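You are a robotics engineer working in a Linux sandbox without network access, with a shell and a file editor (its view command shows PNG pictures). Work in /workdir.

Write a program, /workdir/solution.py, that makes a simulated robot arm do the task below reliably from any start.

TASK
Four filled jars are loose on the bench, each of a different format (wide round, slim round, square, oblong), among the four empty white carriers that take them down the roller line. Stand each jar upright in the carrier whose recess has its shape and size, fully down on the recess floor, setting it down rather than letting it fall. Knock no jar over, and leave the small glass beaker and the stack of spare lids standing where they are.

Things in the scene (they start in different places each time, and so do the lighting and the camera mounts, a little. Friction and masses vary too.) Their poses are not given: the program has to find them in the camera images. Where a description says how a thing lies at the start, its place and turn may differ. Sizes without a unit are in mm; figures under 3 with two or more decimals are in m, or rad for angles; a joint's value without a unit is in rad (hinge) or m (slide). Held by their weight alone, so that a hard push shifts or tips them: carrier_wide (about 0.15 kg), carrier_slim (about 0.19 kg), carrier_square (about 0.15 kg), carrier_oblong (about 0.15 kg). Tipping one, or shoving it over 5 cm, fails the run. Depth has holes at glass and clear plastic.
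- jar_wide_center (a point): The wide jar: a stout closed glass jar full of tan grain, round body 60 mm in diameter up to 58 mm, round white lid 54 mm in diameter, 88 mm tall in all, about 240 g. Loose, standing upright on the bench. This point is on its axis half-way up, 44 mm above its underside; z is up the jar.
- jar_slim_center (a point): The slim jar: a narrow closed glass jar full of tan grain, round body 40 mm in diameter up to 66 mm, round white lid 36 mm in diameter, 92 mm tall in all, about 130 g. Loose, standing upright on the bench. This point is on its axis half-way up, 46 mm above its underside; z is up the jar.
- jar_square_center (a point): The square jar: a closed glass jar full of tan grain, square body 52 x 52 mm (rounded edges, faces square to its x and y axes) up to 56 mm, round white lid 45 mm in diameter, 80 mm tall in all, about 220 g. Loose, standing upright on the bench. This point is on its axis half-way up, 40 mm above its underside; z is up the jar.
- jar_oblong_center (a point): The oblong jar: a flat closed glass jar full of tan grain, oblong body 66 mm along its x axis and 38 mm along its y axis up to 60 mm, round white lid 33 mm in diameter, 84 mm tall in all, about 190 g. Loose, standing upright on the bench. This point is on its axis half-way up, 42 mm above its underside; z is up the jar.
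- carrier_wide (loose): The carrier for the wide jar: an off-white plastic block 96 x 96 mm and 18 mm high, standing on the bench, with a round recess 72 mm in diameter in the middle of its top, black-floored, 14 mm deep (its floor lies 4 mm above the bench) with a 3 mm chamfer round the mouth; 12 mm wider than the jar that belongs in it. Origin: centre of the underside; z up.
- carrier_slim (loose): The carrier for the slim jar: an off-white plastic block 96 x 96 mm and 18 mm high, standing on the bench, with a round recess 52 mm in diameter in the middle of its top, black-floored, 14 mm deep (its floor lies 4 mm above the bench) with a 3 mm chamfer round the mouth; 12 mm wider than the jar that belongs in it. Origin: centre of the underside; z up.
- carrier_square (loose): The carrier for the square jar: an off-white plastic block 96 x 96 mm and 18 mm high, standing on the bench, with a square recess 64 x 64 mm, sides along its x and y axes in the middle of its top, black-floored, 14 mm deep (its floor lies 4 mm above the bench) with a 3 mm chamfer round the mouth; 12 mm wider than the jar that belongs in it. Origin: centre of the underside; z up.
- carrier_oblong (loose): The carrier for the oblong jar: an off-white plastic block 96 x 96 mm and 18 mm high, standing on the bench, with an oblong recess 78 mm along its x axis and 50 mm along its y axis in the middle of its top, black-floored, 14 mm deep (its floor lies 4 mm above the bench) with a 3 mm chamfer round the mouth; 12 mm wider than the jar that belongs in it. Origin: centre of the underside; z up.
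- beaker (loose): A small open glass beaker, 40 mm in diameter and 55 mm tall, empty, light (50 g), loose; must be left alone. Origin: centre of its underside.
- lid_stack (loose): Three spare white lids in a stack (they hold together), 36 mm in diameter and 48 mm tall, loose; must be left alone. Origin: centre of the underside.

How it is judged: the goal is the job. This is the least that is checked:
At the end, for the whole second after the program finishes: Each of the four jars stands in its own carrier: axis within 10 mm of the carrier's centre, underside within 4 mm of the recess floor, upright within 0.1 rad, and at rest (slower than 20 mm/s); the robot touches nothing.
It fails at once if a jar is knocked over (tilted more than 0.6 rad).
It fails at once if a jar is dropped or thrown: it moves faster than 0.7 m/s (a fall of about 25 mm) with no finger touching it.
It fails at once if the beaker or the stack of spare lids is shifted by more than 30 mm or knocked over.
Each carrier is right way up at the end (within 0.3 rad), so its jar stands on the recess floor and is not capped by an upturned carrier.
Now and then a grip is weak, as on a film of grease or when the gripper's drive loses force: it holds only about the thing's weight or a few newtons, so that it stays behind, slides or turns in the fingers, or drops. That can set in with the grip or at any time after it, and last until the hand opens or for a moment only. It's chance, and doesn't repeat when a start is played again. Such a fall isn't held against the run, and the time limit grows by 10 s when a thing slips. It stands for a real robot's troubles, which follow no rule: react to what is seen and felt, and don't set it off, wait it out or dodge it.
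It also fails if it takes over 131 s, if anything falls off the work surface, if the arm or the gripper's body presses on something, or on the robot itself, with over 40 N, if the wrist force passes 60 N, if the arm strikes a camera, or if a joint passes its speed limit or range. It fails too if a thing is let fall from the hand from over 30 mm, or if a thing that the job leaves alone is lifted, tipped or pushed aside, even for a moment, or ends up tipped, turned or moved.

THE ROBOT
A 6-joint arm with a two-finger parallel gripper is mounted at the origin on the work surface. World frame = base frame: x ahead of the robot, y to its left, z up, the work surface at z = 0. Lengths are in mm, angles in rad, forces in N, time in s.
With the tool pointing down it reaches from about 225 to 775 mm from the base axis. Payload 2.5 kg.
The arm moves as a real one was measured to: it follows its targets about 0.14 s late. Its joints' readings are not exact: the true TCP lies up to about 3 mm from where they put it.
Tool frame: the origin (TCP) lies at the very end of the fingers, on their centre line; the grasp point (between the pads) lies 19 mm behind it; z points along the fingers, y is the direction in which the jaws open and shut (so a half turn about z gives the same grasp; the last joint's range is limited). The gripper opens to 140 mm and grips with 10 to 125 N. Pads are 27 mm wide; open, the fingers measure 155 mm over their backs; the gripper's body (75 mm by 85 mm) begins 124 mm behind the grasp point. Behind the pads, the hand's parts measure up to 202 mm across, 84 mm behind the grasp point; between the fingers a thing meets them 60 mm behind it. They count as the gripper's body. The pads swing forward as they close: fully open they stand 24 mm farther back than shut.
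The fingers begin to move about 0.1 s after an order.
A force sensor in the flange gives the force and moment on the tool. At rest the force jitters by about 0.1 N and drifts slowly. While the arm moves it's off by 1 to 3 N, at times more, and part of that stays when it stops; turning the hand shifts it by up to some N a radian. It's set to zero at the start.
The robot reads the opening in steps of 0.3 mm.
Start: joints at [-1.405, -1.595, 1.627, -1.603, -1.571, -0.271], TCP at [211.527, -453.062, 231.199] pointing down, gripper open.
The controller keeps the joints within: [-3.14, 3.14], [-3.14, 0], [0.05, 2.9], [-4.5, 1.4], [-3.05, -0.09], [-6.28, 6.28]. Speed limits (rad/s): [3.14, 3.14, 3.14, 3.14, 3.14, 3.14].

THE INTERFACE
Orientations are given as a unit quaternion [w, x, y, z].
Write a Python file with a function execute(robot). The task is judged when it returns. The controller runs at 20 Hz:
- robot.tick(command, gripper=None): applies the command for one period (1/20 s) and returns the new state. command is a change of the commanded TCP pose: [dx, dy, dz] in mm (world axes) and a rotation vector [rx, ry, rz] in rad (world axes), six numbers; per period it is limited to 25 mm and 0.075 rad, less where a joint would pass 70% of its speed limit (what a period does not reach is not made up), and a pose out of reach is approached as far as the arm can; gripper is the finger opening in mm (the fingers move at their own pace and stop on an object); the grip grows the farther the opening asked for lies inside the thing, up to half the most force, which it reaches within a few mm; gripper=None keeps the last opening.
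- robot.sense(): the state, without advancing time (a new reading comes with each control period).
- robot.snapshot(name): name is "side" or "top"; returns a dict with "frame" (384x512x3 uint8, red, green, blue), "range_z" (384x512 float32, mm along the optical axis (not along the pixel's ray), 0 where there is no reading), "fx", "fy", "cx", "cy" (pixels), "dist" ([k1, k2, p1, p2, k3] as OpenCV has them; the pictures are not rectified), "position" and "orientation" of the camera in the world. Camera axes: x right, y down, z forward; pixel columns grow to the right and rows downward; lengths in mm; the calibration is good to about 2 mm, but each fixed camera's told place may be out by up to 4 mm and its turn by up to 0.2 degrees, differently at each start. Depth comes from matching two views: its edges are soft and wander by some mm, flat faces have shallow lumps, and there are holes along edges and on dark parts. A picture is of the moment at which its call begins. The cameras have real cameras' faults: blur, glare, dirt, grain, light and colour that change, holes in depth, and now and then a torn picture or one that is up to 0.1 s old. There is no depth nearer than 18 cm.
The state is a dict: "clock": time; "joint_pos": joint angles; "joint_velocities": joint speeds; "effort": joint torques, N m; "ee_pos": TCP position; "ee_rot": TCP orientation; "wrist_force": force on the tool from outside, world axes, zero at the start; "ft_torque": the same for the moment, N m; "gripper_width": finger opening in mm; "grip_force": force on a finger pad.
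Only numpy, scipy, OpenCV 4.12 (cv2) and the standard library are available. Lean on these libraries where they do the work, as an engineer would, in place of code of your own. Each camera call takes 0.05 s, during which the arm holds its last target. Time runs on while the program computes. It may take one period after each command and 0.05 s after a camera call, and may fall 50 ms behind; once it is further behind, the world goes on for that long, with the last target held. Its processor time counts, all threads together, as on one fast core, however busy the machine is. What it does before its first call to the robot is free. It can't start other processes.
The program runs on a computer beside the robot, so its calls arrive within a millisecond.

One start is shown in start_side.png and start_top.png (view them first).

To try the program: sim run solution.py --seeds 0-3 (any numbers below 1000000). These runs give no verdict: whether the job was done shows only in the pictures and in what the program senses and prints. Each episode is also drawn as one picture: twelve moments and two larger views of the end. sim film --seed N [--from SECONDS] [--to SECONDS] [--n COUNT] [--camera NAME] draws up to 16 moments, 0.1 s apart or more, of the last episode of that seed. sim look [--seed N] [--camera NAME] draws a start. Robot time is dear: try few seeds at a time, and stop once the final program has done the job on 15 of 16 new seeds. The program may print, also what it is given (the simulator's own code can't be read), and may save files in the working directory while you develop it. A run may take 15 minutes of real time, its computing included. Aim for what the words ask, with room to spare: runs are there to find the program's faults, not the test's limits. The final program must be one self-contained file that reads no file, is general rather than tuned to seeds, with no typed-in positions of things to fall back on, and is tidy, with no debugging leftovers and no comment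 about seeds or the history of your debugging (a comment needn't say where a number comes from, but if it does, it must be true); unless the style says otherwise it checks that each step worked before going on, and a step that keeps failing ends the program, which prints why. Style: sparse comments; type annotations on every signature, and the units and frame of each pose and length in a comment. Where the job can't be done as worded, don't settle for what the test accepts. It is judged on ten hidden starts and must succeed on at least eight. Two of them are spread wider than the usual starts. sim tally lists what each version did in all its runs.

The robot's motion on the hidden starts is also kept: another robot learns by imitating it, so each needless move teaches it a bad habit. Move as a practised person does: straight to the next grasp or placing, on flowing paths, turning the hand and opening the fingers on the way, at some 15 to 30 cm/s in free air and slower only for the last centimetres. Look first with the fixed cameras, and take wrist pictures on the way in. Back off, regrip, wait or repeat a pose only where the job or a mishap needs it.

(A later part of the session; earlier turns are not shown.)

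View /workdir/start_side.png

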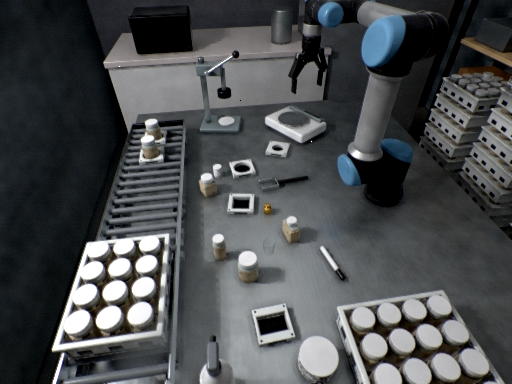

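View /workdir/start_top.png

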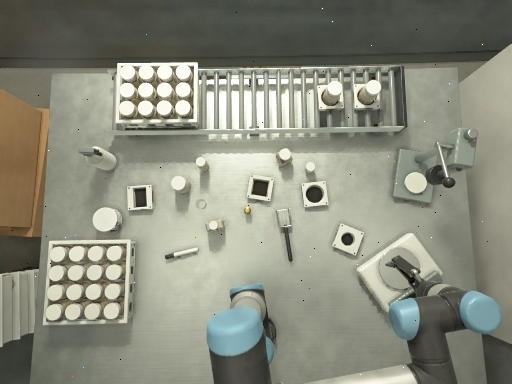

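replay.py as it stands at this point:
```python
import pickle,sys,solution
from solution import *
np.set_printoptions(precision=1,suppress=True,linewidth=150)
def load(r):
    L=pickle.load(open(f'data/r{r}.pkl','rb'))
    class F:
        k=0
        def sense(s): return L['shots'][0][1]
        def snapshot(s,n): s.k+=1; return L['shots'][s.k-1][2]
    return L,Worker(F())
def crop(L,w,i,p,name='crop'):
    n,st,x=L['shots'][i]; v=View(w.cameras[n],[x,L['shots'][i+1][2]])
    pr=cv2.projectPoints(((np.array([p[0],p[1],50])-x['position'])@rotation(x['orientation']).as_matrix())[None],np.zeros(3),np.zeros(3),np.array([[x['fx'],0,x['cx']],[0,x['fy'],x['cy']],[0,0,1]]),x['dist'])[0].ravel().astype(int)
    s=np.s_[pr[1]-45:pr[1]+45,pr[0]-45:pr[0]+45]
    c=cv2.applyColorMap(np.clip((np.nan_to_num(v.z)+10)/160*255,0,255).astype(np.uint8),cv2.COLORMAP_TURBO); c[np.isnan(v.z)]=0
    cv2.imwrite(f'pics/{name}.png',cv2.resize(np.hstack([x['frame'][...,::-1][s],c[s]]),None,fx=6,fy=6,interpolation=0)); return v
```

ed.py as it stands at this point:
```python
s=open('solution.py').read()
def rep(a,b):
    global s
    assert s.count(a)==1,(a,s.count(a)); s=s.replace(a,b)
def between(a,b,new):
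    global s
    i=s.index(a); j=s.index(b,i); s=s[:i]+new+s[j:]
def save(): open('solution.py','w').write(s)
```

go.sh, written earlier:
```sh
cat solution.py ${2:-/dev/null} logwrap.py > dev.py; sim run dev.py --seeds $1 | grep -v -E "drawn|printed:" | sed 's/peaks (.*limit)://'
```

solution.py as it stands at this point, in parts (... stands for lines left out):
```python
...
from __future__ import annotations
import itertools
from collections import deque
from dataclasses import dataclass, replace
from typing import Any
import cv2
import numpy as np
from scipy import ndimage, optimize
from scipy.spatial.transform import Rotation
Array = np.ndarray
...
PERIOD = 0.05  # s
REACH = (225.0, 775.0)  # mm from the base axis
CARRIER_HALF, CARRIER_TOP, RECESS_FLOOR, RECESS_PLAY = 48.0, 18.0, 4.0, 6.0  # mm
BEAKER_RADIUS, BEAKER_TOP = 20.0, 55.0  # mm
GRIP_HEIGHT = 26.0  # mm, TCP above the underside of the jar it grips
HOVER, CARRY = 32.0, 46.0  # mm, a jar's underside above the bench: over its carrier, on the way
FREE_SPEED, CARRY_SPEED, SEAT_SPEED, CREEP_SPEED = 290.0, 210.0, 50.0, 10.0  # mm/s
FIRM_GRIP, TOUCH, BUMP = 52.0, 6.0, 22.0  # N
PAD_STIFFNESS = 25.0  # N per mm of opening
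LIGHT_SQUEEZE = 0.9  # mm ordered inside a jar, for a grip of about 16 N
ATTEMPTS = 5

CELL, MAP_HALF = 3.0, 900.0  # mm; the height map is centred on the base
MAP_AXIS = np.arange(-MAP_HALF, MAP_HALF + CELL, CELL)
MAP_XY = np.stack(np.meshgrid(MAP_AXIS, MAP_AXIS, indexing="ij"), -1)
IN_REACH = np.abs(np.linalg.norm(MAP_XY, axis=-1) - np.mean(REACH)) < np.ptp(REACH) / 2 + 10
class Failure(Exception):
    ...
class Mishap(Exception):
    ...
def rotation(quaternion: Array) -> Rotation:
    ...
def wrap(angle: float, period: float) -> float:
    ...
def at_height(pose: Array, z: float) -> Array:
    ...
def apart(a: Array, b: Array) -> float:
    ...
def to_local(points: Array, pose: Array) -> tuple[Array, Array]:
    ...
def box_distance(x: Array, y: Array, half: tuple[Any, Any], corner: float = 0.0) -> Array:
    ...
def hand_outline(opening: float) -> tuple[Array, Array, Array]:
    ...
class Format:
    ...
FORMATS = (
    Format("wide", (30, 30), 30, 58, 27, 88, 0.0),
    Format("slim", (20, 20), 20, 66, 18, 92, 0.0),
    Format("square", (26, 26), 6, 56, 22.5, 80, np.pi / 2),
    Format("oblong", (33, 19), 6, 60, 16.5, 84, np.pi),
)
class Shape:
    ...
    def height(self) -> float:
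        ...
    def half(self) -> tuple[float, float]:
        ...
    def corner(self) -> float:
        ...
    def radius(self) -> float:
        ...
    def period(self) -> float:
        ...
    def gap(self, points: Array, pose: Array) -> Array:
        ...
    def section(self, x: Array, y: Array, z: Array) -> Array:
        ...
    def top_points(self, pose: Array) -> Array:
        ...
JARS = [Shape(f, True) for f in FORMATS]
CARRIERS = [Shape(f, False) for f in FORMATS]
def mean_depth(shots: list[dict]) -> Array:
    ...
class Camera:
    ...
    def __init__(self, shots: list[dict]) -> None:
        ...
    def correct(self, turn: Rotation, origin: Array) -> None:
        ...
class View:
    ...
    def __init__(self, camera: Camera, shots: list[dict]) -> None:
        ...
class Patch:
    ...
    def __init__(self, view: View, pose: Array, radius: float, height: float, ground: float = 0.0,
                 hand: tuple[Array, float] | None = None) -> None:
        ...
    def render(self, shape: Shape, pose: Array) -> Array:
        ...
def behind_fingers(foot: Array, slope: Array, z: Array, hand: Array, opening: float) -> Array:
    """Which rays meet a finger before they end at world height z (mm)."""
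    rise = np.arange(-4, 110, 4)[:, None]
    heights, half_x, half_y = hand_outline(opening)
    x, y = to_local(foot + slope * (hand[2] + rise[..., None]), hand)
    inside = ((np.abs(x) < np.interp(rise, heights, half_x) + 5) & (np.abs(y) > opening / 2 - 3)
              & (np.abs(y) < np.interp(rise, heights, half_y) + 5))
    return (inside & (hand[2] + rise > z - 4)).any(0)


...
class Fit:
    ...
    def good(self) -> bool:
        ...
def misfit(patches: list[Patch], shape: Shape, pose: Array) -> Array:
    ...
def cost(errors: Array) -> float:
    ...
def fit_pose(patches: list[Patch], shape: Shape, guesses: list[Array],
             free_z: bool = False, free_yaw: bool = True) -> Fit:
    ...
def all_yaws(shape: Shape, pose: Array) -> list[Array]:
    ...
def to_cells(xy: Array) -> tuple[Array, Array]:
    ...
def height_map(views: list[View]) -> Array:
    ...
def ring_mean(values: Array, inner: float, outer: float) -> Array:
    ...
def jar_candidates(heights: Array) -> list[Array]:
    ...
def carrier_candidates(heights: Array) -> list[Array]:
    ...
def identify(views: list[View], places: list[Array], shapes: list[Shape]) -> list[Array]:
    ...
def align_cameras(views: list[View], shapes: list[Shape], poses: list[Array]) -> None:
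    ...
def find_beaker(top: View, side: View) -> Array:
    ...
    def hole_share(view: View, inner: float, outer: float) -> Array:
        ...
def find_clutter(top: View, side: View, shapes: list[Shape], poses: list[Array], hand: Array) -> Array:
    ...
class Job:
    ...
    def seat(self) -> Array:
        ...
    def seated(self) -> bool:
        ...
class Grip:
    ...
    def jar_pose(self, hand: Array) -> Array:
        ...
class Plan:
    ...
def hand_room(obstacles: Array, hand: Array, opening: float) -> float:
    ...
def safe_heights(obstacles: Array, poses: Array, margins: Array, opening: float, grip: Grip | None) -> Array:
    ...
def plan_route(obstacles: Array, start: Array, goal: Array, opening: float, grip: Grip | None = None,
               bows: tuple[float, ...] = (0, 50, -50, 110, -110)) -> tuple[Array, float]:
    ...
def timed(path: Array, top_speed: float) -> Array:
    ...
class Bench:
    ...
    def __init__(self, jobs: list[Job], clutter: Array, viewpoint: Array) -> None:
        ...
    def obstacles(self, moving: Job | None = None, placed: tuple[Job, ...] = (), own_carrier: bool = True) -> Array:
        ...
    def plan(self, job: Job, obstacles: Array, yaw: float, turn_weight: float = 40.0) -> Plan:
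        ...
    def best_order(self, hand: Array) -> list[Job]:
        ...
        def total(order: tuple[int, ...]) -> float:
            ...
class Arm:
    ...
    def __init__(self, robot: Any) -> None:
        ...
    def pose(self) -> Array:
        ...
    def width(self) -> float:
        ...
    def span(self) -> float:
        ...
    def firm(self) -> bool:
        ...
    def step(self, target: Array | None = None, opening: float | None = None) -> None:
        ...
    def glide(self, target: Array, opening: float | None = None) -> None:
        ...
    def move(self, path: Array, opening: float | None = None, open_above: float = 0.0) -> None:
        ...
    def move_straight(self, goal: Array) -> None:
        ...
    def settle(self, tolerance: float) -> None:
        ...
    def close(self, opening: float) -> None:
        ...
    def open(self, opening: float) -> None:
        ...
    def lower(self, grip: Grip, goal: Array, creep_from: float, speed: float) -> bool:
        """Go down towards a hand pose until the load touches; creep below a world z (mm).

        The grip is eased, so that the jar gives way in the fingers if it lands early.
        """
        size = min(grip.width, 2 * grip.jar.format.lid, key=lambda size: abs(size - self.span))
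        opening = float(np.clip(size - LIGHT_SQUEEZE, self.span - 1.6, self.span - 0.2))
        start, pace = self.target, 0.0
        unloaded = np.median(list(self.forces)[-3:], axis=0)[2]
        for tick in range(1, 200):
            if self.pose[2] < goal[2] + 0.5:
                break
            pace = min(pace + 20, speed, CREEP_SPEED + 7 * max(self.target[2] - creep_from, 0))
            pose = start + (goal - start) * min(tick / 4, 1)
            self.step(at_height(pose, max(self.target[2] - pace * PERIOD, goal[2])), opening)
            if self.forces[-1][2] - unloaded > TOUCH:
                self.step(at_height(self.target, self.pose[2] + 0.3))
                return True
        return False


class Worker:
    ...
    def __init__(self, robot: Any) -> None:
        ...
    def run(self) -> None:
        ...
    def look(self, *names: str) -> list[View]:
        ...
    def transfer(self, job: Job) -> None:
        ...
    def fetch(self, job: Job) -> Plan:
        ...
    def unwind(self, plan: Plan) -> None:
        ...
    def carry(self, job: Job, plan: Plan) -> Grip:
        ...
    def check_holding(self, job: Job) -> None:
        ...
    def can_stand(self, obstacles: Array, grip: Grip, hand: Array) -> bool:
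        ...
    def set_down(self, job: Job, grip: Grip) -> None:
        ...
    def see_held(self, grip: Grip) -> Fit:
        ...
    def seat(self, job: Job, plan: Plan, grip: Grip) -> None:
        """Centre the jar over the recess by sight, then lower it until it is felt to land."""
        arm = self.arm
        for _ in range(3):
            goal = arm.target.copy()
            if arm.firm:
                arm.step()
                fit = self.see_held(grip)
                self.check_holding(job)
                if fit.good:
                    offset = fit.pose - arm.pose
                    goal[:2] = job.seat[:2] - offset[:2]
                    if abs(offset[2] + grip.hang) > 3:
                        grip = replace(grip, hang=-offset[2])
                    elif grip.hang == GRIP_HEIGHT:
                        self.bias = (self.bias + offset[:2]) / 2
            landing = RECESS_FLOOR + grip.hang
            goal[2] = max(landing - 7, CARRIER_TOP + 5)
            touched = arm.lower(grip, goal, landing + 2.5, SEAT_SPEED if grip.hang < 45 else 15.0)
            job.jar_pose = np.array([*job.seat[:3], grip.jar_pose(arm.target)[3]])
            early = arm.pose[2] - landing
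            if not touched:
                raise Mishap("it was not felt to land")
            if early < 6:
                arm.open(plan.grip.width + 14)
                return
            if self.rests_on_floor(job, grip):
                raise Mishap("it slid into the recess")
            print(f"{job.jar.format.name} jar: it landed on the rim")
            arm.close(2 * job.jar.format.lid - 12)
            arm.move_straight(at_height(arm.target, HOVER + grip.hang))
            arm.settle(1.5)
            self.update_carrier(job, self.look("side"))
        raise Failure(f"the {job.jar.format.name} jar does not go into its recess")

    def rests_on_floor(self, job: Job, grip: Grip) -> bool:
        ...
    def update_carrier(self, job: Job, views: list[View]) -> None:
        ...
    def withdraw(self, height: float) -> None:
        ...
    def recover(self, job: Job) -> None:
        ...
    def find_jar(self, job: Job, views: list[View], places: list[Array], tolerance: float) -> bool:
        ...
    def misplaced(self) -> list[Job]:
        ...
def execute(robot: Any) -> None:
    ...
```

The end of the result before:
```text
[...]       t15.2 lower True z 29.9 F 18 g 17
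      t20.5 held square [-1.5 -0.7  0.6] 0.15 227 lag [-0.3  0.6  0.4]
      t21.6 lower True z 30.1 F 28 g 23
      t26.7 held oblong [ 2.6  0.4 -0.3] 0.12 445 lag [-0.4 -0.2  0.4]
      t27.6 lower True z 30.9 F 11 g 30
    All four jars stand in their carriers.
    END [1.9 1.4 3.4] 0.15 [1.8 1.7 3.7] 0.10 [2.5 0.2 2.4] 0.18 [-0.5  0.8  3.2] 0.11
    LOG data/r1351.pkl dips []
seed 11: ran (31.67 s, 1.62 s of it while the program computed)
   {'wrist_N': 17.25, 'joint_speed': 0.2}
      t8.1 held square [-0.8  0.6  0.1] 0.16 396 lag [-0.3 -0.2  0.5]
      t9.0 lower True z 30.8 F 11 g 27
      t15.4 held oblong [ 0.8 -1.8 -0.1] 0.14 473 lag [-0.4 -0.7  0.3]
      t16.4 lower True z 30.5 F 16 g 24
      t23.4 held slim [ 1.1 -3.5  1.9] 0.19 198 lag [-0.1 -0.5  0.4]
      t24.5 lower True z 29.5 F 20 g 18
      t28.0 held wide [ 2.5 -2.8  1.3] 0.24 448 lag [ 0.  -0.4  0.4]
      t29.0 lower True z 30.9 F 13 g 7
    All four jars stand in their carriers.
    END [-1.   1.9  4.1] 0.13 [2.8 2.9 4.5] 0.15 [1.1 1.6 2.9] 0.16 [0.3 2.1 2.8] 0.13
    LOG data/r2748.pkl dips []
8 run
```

```bash
cd /workdir; cat > t6.py <<'E'
from replay import *
import glob
ims=[];E=[]
for r in '6380 4649 2700 3033 6693 3796 1351 2748'.split():
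    L,w=load(r); ends=[View(w.cameras[n],L['end'][n]) for n in('top','side')]; last=L['ticks'][-1][2]
    row=[]
    for i in range(8,16,2):
        n,st,x=L['shots'][i+1]; v=View(w.cameras['side'],[L['shots'][i][2],x]); w.arm.state=st; hp=w.arm.pose
        job=min(w.bench.jobs,key=lambda j:apart(j.seat,hp)); f=job.jar.format
        turn=hp[3]-job.seat[3]; turn=round(turn/(np.pi/2))*np.pi/2
        g=Grip(job.jar,turn,round(st['gripper_width']+2.5)); ex=g.jar_pose(hp)
        p=Patch(v,ex,job.jar.radius,f.height,24,(hp,g.width))
        a=fit_pose([p],job.jar,[ex],True,False); b=fit_pose([p],job.jar,[ex],False,False)
        rel=[s for c,gg,s in L['ticks'] if s['clock']>st['clock'] and s['grip_force']<.5][0]
        w.arm.state=last
        e=[fit_pose([Patch(v2,job.seat,job.jar.radius+4,f.height,24,(w.arm.pose,w.arm.width))],job.jar,[job.seat]) for v2 in ends]
        o=lambda q,ref:(q.pose-np.r_[ref,0])[:2]
        print(r,f.name.ljust(6),'hand',o(a,hp[:3]),o(b,hp[:3]),a.support,'| end-tcp top',o(e[0],rel['ee_pos']),e[0].support,'side',o(e[1],rel['ee_pos']),e[1].support,'| axis %d'%(np.degrees(hp[3]+np.pi/2)%180))
        if e[1].good: E.append([*(o(a,hp[:3])-o(e[1],rel['ee_pos'])),*(o(b,hp[:3])-o(e[1],rel['ee_pos'])),*o(e[1],rel['ee_pos'])])
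        if f.name=='slim': crop(L,w,i,hp); ims.append(cv2.resize(cv2.imread('pics/crop.png'),None,fx=.7,fy=.7,interpolation=0))
print(np.mean(E,0),np.std(E,0))
cv2.imwrite('pics/crop.png',np.vstack([np.hstack(ims[i:i+2]) for i in range(0,8,2)]))
E
python3 t6.py
```

View /workdir/pics/crop.png

```text
6380 square hand [-1.8 -1.3] [-2.  -2.1] 211 | end-tcp top [-0.2 -0.1] 187 side [-1.1 -1.2] 266 | axis 21
6380 slim   hand [-2.9  0.7] [-3.4  0.2] 198 | end-tcp top [0.9 0.2] 125 side [-0.8 -0. ] 267 | axis 6
6380 oblong hand [0.5 0.3] [0.5 0.2] 392 | end-tcp top [ 0.2 -0.3] 169 side [ 1.4 -0.9] 349 | axis 6
6380 wide   hand [-0.6 -2.6] [-0.4 -1.4] 231 | end-tcp top [ 0.1 -1.4] 135 side [-0.8 -2.2] 213 | axis 6
4649 wide   hand [-1.   0.3] [-1.1 -0. ] 380 | end-tcp top [-0.1  0.4] 232 side [-0.5 -0.6] 436 | axis 25
4649 square hand [-1.4 -0.9] [-1.8 -1.3] 286 | end-tcp top [-1.6  1. ] 202 side [-0.   0.8] 355 | axis 18
4649 oblong hand [-0.7 -3.4] [-0.6 -2.8] 114 | end-tcp top [-0.  -2.6] 192 side [-0.7 -3.7] 270 | axis 67
4649 slim   hand [1.9 0.4] [1.9 1.1] 133 | end-tcp top [-1.4 -4.3] 54 side [ 1.2 -2.4] 139 | axis 157
2700 oblong hand [1.3 0.2] [1.4 0.4] 130 | end-tcp top [0.9 1.4] 216 side [2.  1.7] 395 | axis 81
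2700 square hand [1.6 4.1] [1.6 3.6] 155 | end-tcp top [1.  1.2] 192 side [1.9 3.5] 295 | axis 106
2700 slim   hand [3.7 0.7] [3.5 2.2] 77 | end-tcp top [-1.8  0.4] 144 side [-0.   0.5] 106 | axis 151
2700 wide   hand [-0.7  1.2] [-0.7  1.4] 308 | end-tcp top [-0.3  0.2] 0 side [-3.2  1.7] 360 | axis 151
3033 slim   hand [-4.8  2.4] [-4.9  1.7] 133 | end-tcp top [-0.1 -0.2] 124 side [-0.7  1.2] 67 | axis 25
3033 wide   hand [-1.4 -1.1] [-1.5 -1.3] 277 | end-tcp top [ 0.7 -0.4] 223 side [-0.  -1.7] 330 | axis 25
3033 oblong hand [-1.5 -0. ] [-1.4  0.3] 75 | end-tcp top [-1.   1.2] 225 side [-1.2  0.9] 414 | axis 77
3033 square hand [-0.  -2.8] [-0.1 -3.1] 225 | end-tcp top [-0.5 -2.8] 0 side [ 0.7 -3.3] 241 | axis 18
6693 square hand [-0.  -2.8] [-0.  -2.8] 288 | end-tcp top [ 0.9 -1.3] 203 side [ 0.2 -2.3] 269 | axis 174
6693 oblong hand [ 1.2 -4.5] [ 1.3 -3.9] 86 | end-tcp top [ 1.6 -1.2] 196 side [ 1.7 -3.1] 329 | axis 77
6693 wide   hand [ 3.2 -1.1] [ 3.2 -1.3] 441 | end-tcp top [1.7 0.3] 254 side [ 2.6 -0.6] 443 | axis 137
6693 slim   hand [ 3.  -0.3] [ 3.1 -0.4] 150 | end-tcp top [ 3.8 -0.3] 0 side [1.8 0.5] 189 | axis 137
3796 oblong hand [-1.1 -4.5] [-1.1 -2.9] 96 | end-tcp top [ 1.6 -3.2] 209 side [-1.4 -3.9] 205 | axis 95
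3796 wide   hand [ 1.  -1.7] [ 1.2 -2.9] 62 | end-tcp top [-0.6 -0.3] 239 side [-0.9 -0.8] 378 | axis 95
3796 square hand [ 1.3 -1.9] [ 1.5 -1.6] 337 | end-tcp top [ 3.9 -0.5] 78 side [ 3.3 -1.7] 40 | axis 1
3796 slim   hand [2.6 3.2] [2.6 3.3] 277 | end-tcp top [2.5 3. ] 0 side [4.2 2.5] 310 | axis 1
1351 slim   hand [-0.7 -0. ] [-0.6 -0. ] 173 | end-tcp top [0.6 1.6] 119 side [ 5.2 -0.5] 7 | axis 25
1351 wide   hand [ 0.3 -0.3] [ 0.4 -0.1] 396 | end-tcp top [1.1 0.6] 182 side [2.1 0.5] 439 | axis 10
1351 square hand [-0.9 -1.3] [-0.8 -1.1] 228 | end-tcp top [ 1.4 -0. ] 175 side [ 0.6 -1.8] 228 | axis 4
1351 oblong hand [2.8 0.6] [2.8 0.8] 444 | end-tcp top [2.6 0.4] 0 side [2.1 1.4] 415 | axis 168
2748 square hand [-0.8  0.8] [-0.7  1. ] 396 | end-tcp top [1.2 3.1] 213 side [0.1 1.9] 391 | axis 14
2748 oblong hand [ 1.  -1.2] [ 1.1 -1. ] 473 | end-tcp top [2.1 1.7] 97 side [1.1 0.2] 441 | axis 169
2748 slim   hand [ 1.1 -2.9] [ 1.1 -3.3] 198 | end-tcp top [ 3.9 -0.6] 108 side [ 1.1 -3.5] 0 | axis 169
2748 wide   hand [ 2.1 -2.4] [ 2.  -2.5] 445 | end-tcp top [ 0.8 -0.7] 89 side [ 1.7 -1.2] 419 | axis 169
[-0.3 -0.2 -0.3 -0.1  0.6 -0.5] [1.5 1.  1.5 1.1 1.6 1.9]
```

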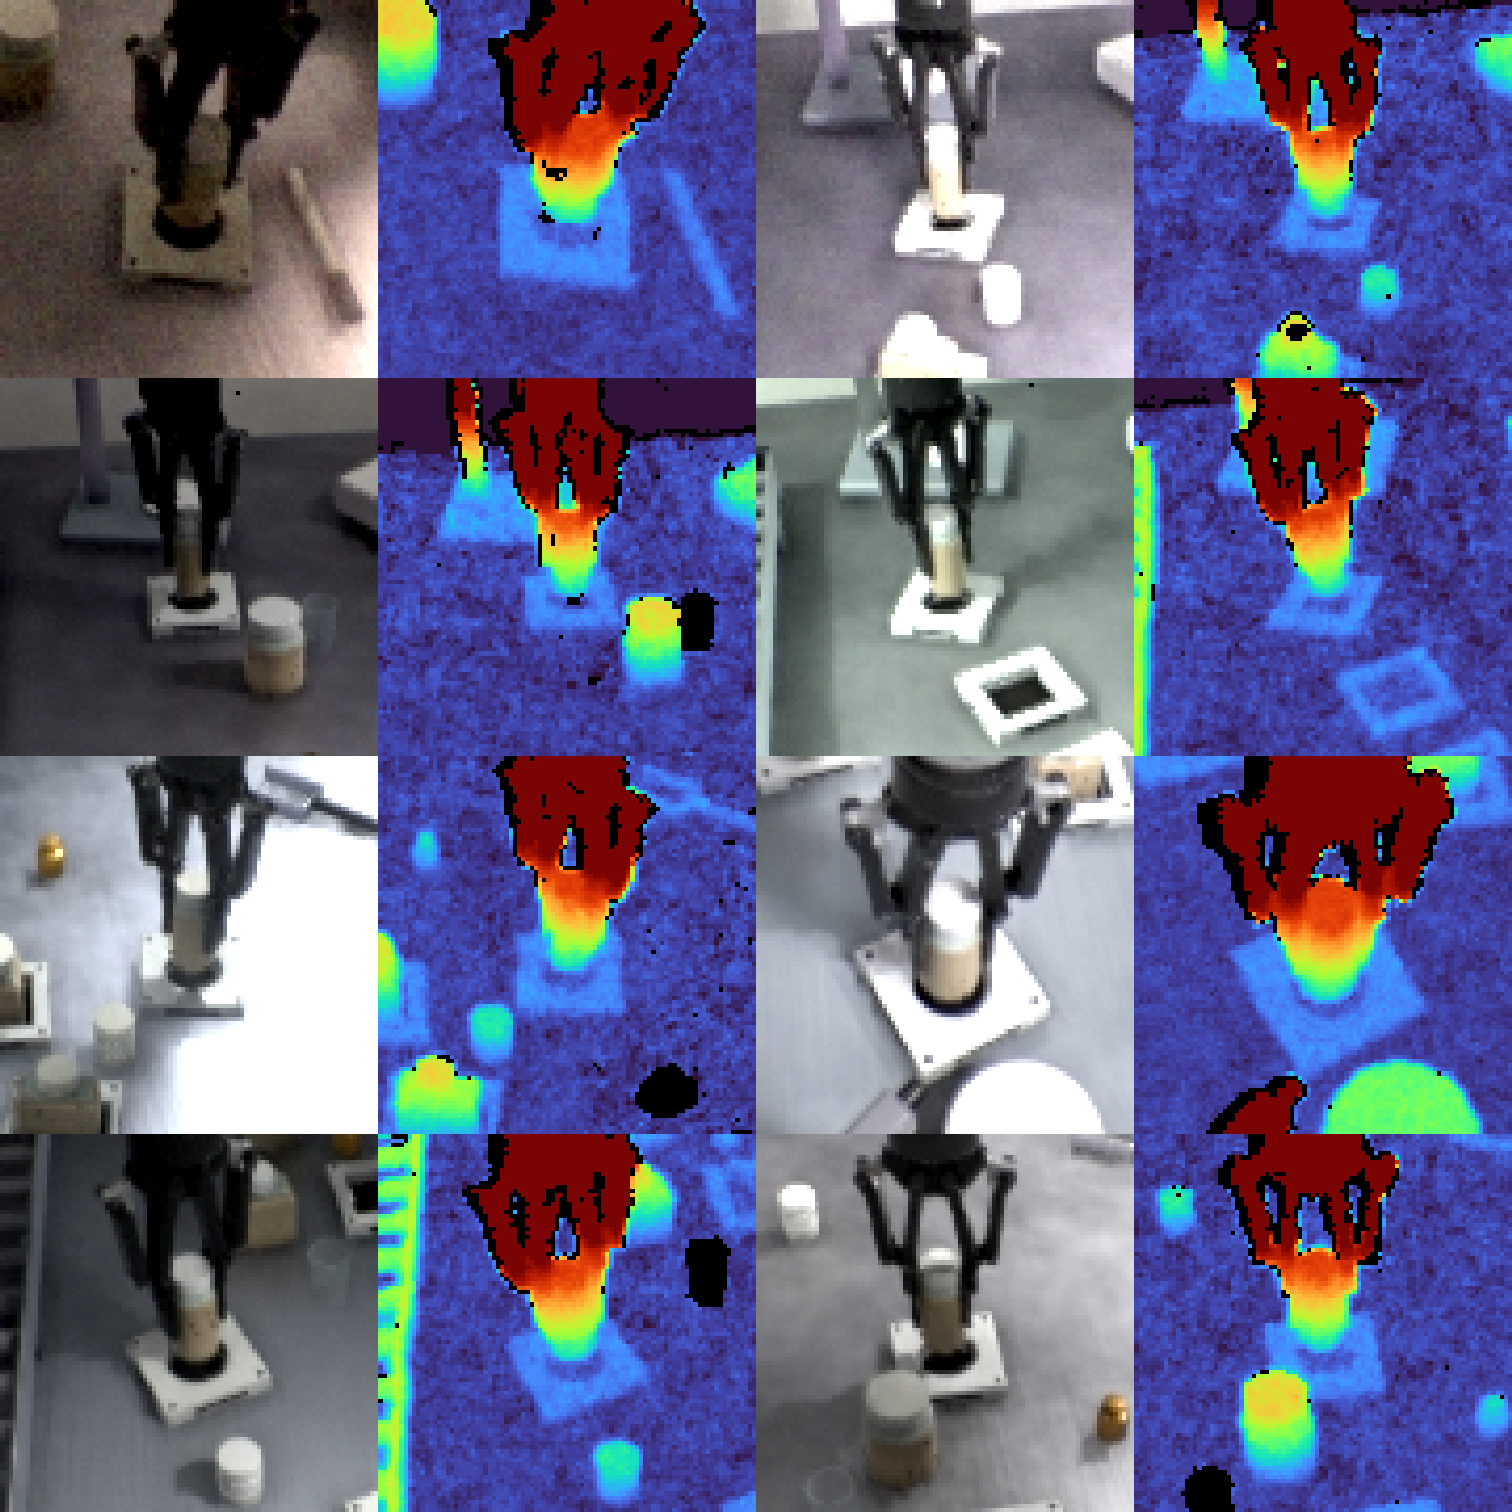

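```bash
cd /workdir; cat > t7.py <<'E'
from replay import *
S=[]
for r in '6380 4649 2700 3033 6693 3796 1351 2748'.split():
    L,w=load(r); ends=[View(w.cameras[n],L['end'][n]) for n in('top','side')]; last=L['ticks'][-1][2]
    for i in range(8,16,2):
        n,st,x=L['shots'][i+1]; v=View(w.cameras['side'],[L['shots'][i][2],x]); w.arm.state=st; hp=w.arm.pose
        job=min(w.bench.jobs,key=lambda j:apart(j.seat,hp)); f=job.jar.format
        turn=hp[3]-job.seat[3]; turn=round(turn/(np.pi/2))*np.pi/2
        g=Grip(job.jar,turn,min((38,40,52,60,66),key=lambda n:abs(n-st['gripper_width']-2.5)))
        rel=[s for c,gg,s in L['ticks'] if s['clock']>st['clock'] and s['grip_force']<.5][0]; w.arm.state=last
        e=fit_pose([Patch(v2,job.seat,job.jar.radius+4,f.height,24,(w.arm.pose,w.arm.width)) for v2 in ends],job.jar,[job.seat])
        S.append((v,hp,g,e.pose[:2]-rel['ee_pos'][:2]))
def mk(m,inn,dz,lo=-4):
    def bf(foot,slope,z,hand,opening):
        rise = np.arange(lo, 110, 4)[:, None]
        heights, half_x, half_y = hand_outline(opening)
        x, y = to_local(foot + slope * (hand[2] + rise[..., None]), hand)
        inside = ((np.abs(x) < np.interp(rise, heights, half_x) + m) & (np.abs(y) > opening / 2 - inn) & (np.abs(y) < np.interp(rise, heights, half_y) + m))
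        return (inside & (hand[2] + rise > z - dz)).any(0)
    return bf
T=np.array([s[3] for s in S]); print('none',np.sqrt((T**2).mean(0)),abs(T).max(0)); np.set_printoptions(precision=2)
slim=np.array([s[2].width==40 for s in S])
for a in((5,3,4),(5,3,999),(5,6,999),(5,6,20),(5,6,40),(5,8,40),(3,6,999),(3,5,30)):
    solution.behind_fingers=mk(*a); M=[];sup=[]
    for v,hp,g,t in S:
        ex=g.jar_pose(hp); q=fit_pose([Patch(v,ex,g.jar.radius,g.jar.height,24,(hp,g.width))],g.jar,[ex],True,False); M.append((q.pose-ex)[:3]); sup.append(q.support)
    M=np.array(M); e=M[:,:2]-T; e7=.7*M[:,:2]-T
    print(a,'rms',np.sqrt((e**2).mean(0)),'slim',np.sqrt((e[slim]**2).mean(0)),'max',abs(e).max(0),'g.7',np.sqrt((e7**2).mean(0)),abs(e7).max(0),'z',M[:,2].std().round(1),abs(M[:,2]).max().round(1),sorted(sup)[:4])
E
python3 t7.py
```

```text
none [1.7 1.6] [4.2 4.2]
(5, 3, 4) rms [1.83 1.5 ] slim [2.98 2.13] max [5.19 4.61] g.7 [1.58 1.21] [4.08 4.49] z 1.4 3.4 [62, 75, 77, 87]
(5, 3, 999) rms [1.19 1.62] slim [1.91 2.08] max [3.11 4.3 ] g.7 [1.11 1.22] [3.35 4.27] z 1.6 3.8 [54, 62, 75, 79]
(5, 6, 999) rms [1.16 1.69] slim [1.77 2.13] max [3.29 4.27] g.7 [1.04 1.26] [2.52 4.18] z 1.7 3.9 [38, 60, 75, 76]
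(5, 6, 20) rms [1.17 1.55] slim [1.8  2.17] max [3.3  4.46] g.7 [1.06 1.21] [2.53 4.38] z 1.5 3.8 [44, 60, 75, 87]
(5, 6, 40) rms [1.17 1.68] slim [1.79 2.12] max [3.29 4.19] g.7 [1.05 1.25] [2.52 4.18] z 1.6 3.9 [38, 60, 75, 76]
(5, 8, 40) rms [1.14 1.66] slim [1.72 2.05] max [3.21 4.2 ] g.7 [1.01 1.23] [2.2  4.12] z 1.8 3.9 [29, 60, 65, 69]
(3, 6, 999) rms [1.09 1.56] slim [1.73 2.13] max [3.2  4.15] g.7 [1.  1.2] [2.55 4.16] z 1.6 3.9 [42, 68, 88, 92]
(3, 5, 30) rms [1.1  1.48] slim [1.79 2.14] max [3.18 4.2 ] g.7 [1.02 1.18] [2.8 4.2] z 1.5 3.8 [46, 68, 94, 99]
```

```bash
cd /workdir; python3 - <<'E'
from ed import *
rep('''    """Which rays meet a finger before they end at world height z (mm)."""''','''    """Which rays meet a finger before, or just after, they end at world height z (mm)."""''')
rep("half_x) + 5) & (np.abs(y) > opening / 2 - 3)","half_x) + 4) & (np.abs(y) > opening / 2 - 6)")
rep("half_y) + 5))","half_y) + 4))")
rep("> z - 4)).any(0)","> z - 25)).any(0)")
rep('''                    goal[:2] = job.seat[:2] - offset[:2]
                    if abs(offset[2] + grip.hang) > 3:''','''                    noise = np.clip(0.3 * (offset[:2] - self.bias), -1.5, 1.5)
                    goal[:2] = job.seat[:2] - offset[:2] + noise
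                    if abs(offset[2] + grip.hang) > 4:''')
rep('''            pace = min(pace + 20''','''            if tick in (5, 9):
                opening += max(self.state["grip_force"] - LIGHT_GRIP, 0) / PAD_STIFFNESS
            pace = min(pace + 20''')
rep("FIRM_GRIP, TOUCH, BUMP = 52.0, 6.0, 22.0","FIRM_GRIP, LIGHT_GRIP, TOUCH, BUMP = 52.0, 14.0, 6.0, 22.0")
rep("for a grip of about 16 N","for a roughly light grip")
save()
E
cat > inject.py <<'E'


_plain = execute
def execute(robot):
    import random
    rnd=random.Random(); S={'arm':None,'left':0,'done':set()}
    ca=Worker.carry
    def carry(self,job,plan):
        if job.jar.format.name not in S['done']:
            S['done'].add(job.jar.format.name)
            n=len(timed(plan_route(self.bench.obstacles(job,own_carrier=False),self.arm.target,plan.hover,plan.grip.width,plan.grip)[0],CARRY_SPEED))
            S.update(arm=rnd.randint(1,n+4),left=rnd.choice([1,2,4,999,999]),w=plan.grip.width,lid=2*job.jar.format.lid,k=0,n=n)
        return ca(self,job,plan)
    Worker.carry=carry
    class Q:
        g=None
        def fix(s,st):
            if S.get('weak'): st=dict(st); st['grip_force']=min(st['grip_force'],5.)
            return st
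        def tick(s,c,gripper=None):
            if gripper is not None: s.g=gripper
            g=s.g
            if S['arm'] is not None:
                S['arm']-=1
                if S['arm']<0:
                    if S['k']==0: st=robot.sense(); print('  INJECT t%.2f len %d'%(st['clock'],S['left']),st['ee_pos'].round())
                    if S['k']>=S['left']+2 or g>S['w']+3: S['arm']=None; S['weak']=False
                    else:
                        if S['k']<S['left']: g=S['w']+0.05 if S['k']<6 else (S['lid']-.3 if robot.sense()['ee_pos'][2]>60 else S['w']-.3)
                        S['weak']=S['k']>=2; S['k']+=1
            return s.fix(robot.tick(c,g))
        def sense(s): return s.fix(robot.sense())
        def snapshot(s,n): return robot.snapshot(n)
    _plain(Q())
E
rm data/r*; sh go.sh 12-15 inject.py
```

```text
seed 12: ran (37.87 s, 1.42 s of it while the program computed)
   {'wrist_N': 34.15, 'joint_speed': 0.37}
      INJECT t4.87 len 4 [ 508. -281.  105.]
      t5.3 held wide [-0.8 -0.1 -4.3] 0.09 208 lag [-0.1 -0.2 -0.4]
      t9.1 held wide [-1.4  1.4  4.8] 0.13 392 lag [-0.4 -0.7  0.2]
      t10.1 lower True z 30.8 F 11 g 15
      t13.1 lower True z 39.4 F 38 g 18
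    square jar: it slipped and was set down
      INJECT t13.37 len 1 [374. 377.  40.]
      t17.8 held square [ 2.1 -0.9 -1.7] 0.13 187 lag [-0.4  0.6  0.1]
      t18.8 lower True z 31.1 F 13 g 16
      INJECT t22.32 len 999 [562. -26.  72.]
      t23.6 lower False z 68.3 F -1 g 5
    slim jar: it slipped and was set down
      t27.5 held slim [ 0.7 -1.6 -0.7] 0.07 143 lag [-0.1 -0.4  0.5]
      t28.5 lower True z 30.3 F 14 g 15
      t34.2 held oblong [ 1.1 -1.1 -0.5] 0.12 278 lag [-0.4 -0.5  0.3]
      INJECT t34.22 len 2 [597.  42.  58.]
      t35.2 lower True z 31.1 F 18 g 22
    All four jars stand in their carriers.
    END [0.5 1.4 4.2] 0.12 [0.6 1.1 4.4] 0.12 [ 1.1 -1.7  1.7] 0.15 [0.9 0.6 4.5] 0.13
    LOG data/r5338.pkl dips []
seed 13: ran (13.27 s, 1.32 s of it while the program computed)
   {'wrist_N': 7.24, 'joint_speed': 0.24}
      t5.0 held slim [ 1.4  0.6 -4.5] 0.15 129 lag [ 0.1 -0.2 -0.5]
      INJECT t5.97 len 999 [ 586. -139.   76.]
      t7.7 lower False z 68.3 F 2 g 2
    slim jar: it slipped and was set down
    Stopped: the slim jar is nowhere to be seen standing.
    END [  -1.3  -27.2 -113.9] 0.00 [  -9.1  -42.8 -106.4] 0.00 [  4.3 -33.  -88.4] 0.00 [  4.8 -21.7 -96.5] 0.00
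    LOG data/r9012.pkl dips []
seed 14: stopped at 7.16 s: the force at the wrist passed 60 N (7.16 s, 1.52 s of it while the program computed)
   {'wrist_N': 63.68, 'joint_speed': 0.2}
      INJECT t6.67 len 999 [613.  97.  98.]
seed 15: ran (32.82 s, 1.32 s of it while the program computed)
   {'wrist_N': 31.29, 'joint_speed': 0.48}
      INJECT t3.83 len 2 [ 414. -367.   27.]
      t4.2 held square [  0.9  -0.4 -10.1] 0.14 122 lag [-0.  -0.  -0.6]
      t4.6 lower True z 31.7 F 33 g 18
    square jar: it slipped and was set down
      t7.9 held square [ 0.3 -1.2  0.9] 0.11 248 lag [-0.5 -0.4  0.3]
      t8.9 lower True z 30.2 F 14 g 15
      INJECT t11.88 len 4 [502. 184.  70.]
      t12.3 held wide [ 0.9 -2.3 -1. ] 0.08 418 lag [-0.1 -0.4 -0.2]
      t13.7 held wide [ 0.  -0.9  1. ] 0.12 489 lag [-0.4 -0.6  0.2]
      t14.8 lower True z 30.9 F 13 g 15
      INJECT t17.88 len 2 [616. 237.  72.]
      t18.3 held slim [  0.6   0.7 -34.9] 0.12 214 lag [-0.1  0.3 -0.1]
      t21.2 held slim [ 0.1 -0.6 -1.4] 0.22 139 lag [0.1 0.6 0.3]
      t23.3 lower True z 65.0 F 9 g 22
      INJECT t29.52 len 4 [690. -73.  65.]
      t29.8 held oblong [ 2.4  1.6 -7.4] 0.17 136 lag [-0.1  0.5  0.4]
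      t30.0 lower True z 55.0 F 17 g 10
      t30.1 held oblong [  3.9   2.8 -20.1] 0.11 140 lag [ 0.3  0.4 -1.4]
    oblong jar: it slid into the recess
    All four jars stand in their carriers.
    END [0.2 1.3 4. ] 0.12 [ 0.  -0.   4.3] 0.17 [1.2 2.3 3.4] 0.15 [0.8 1.  2.9] 0.15
    LOG data/r1017.pkl dips []
4 run
```

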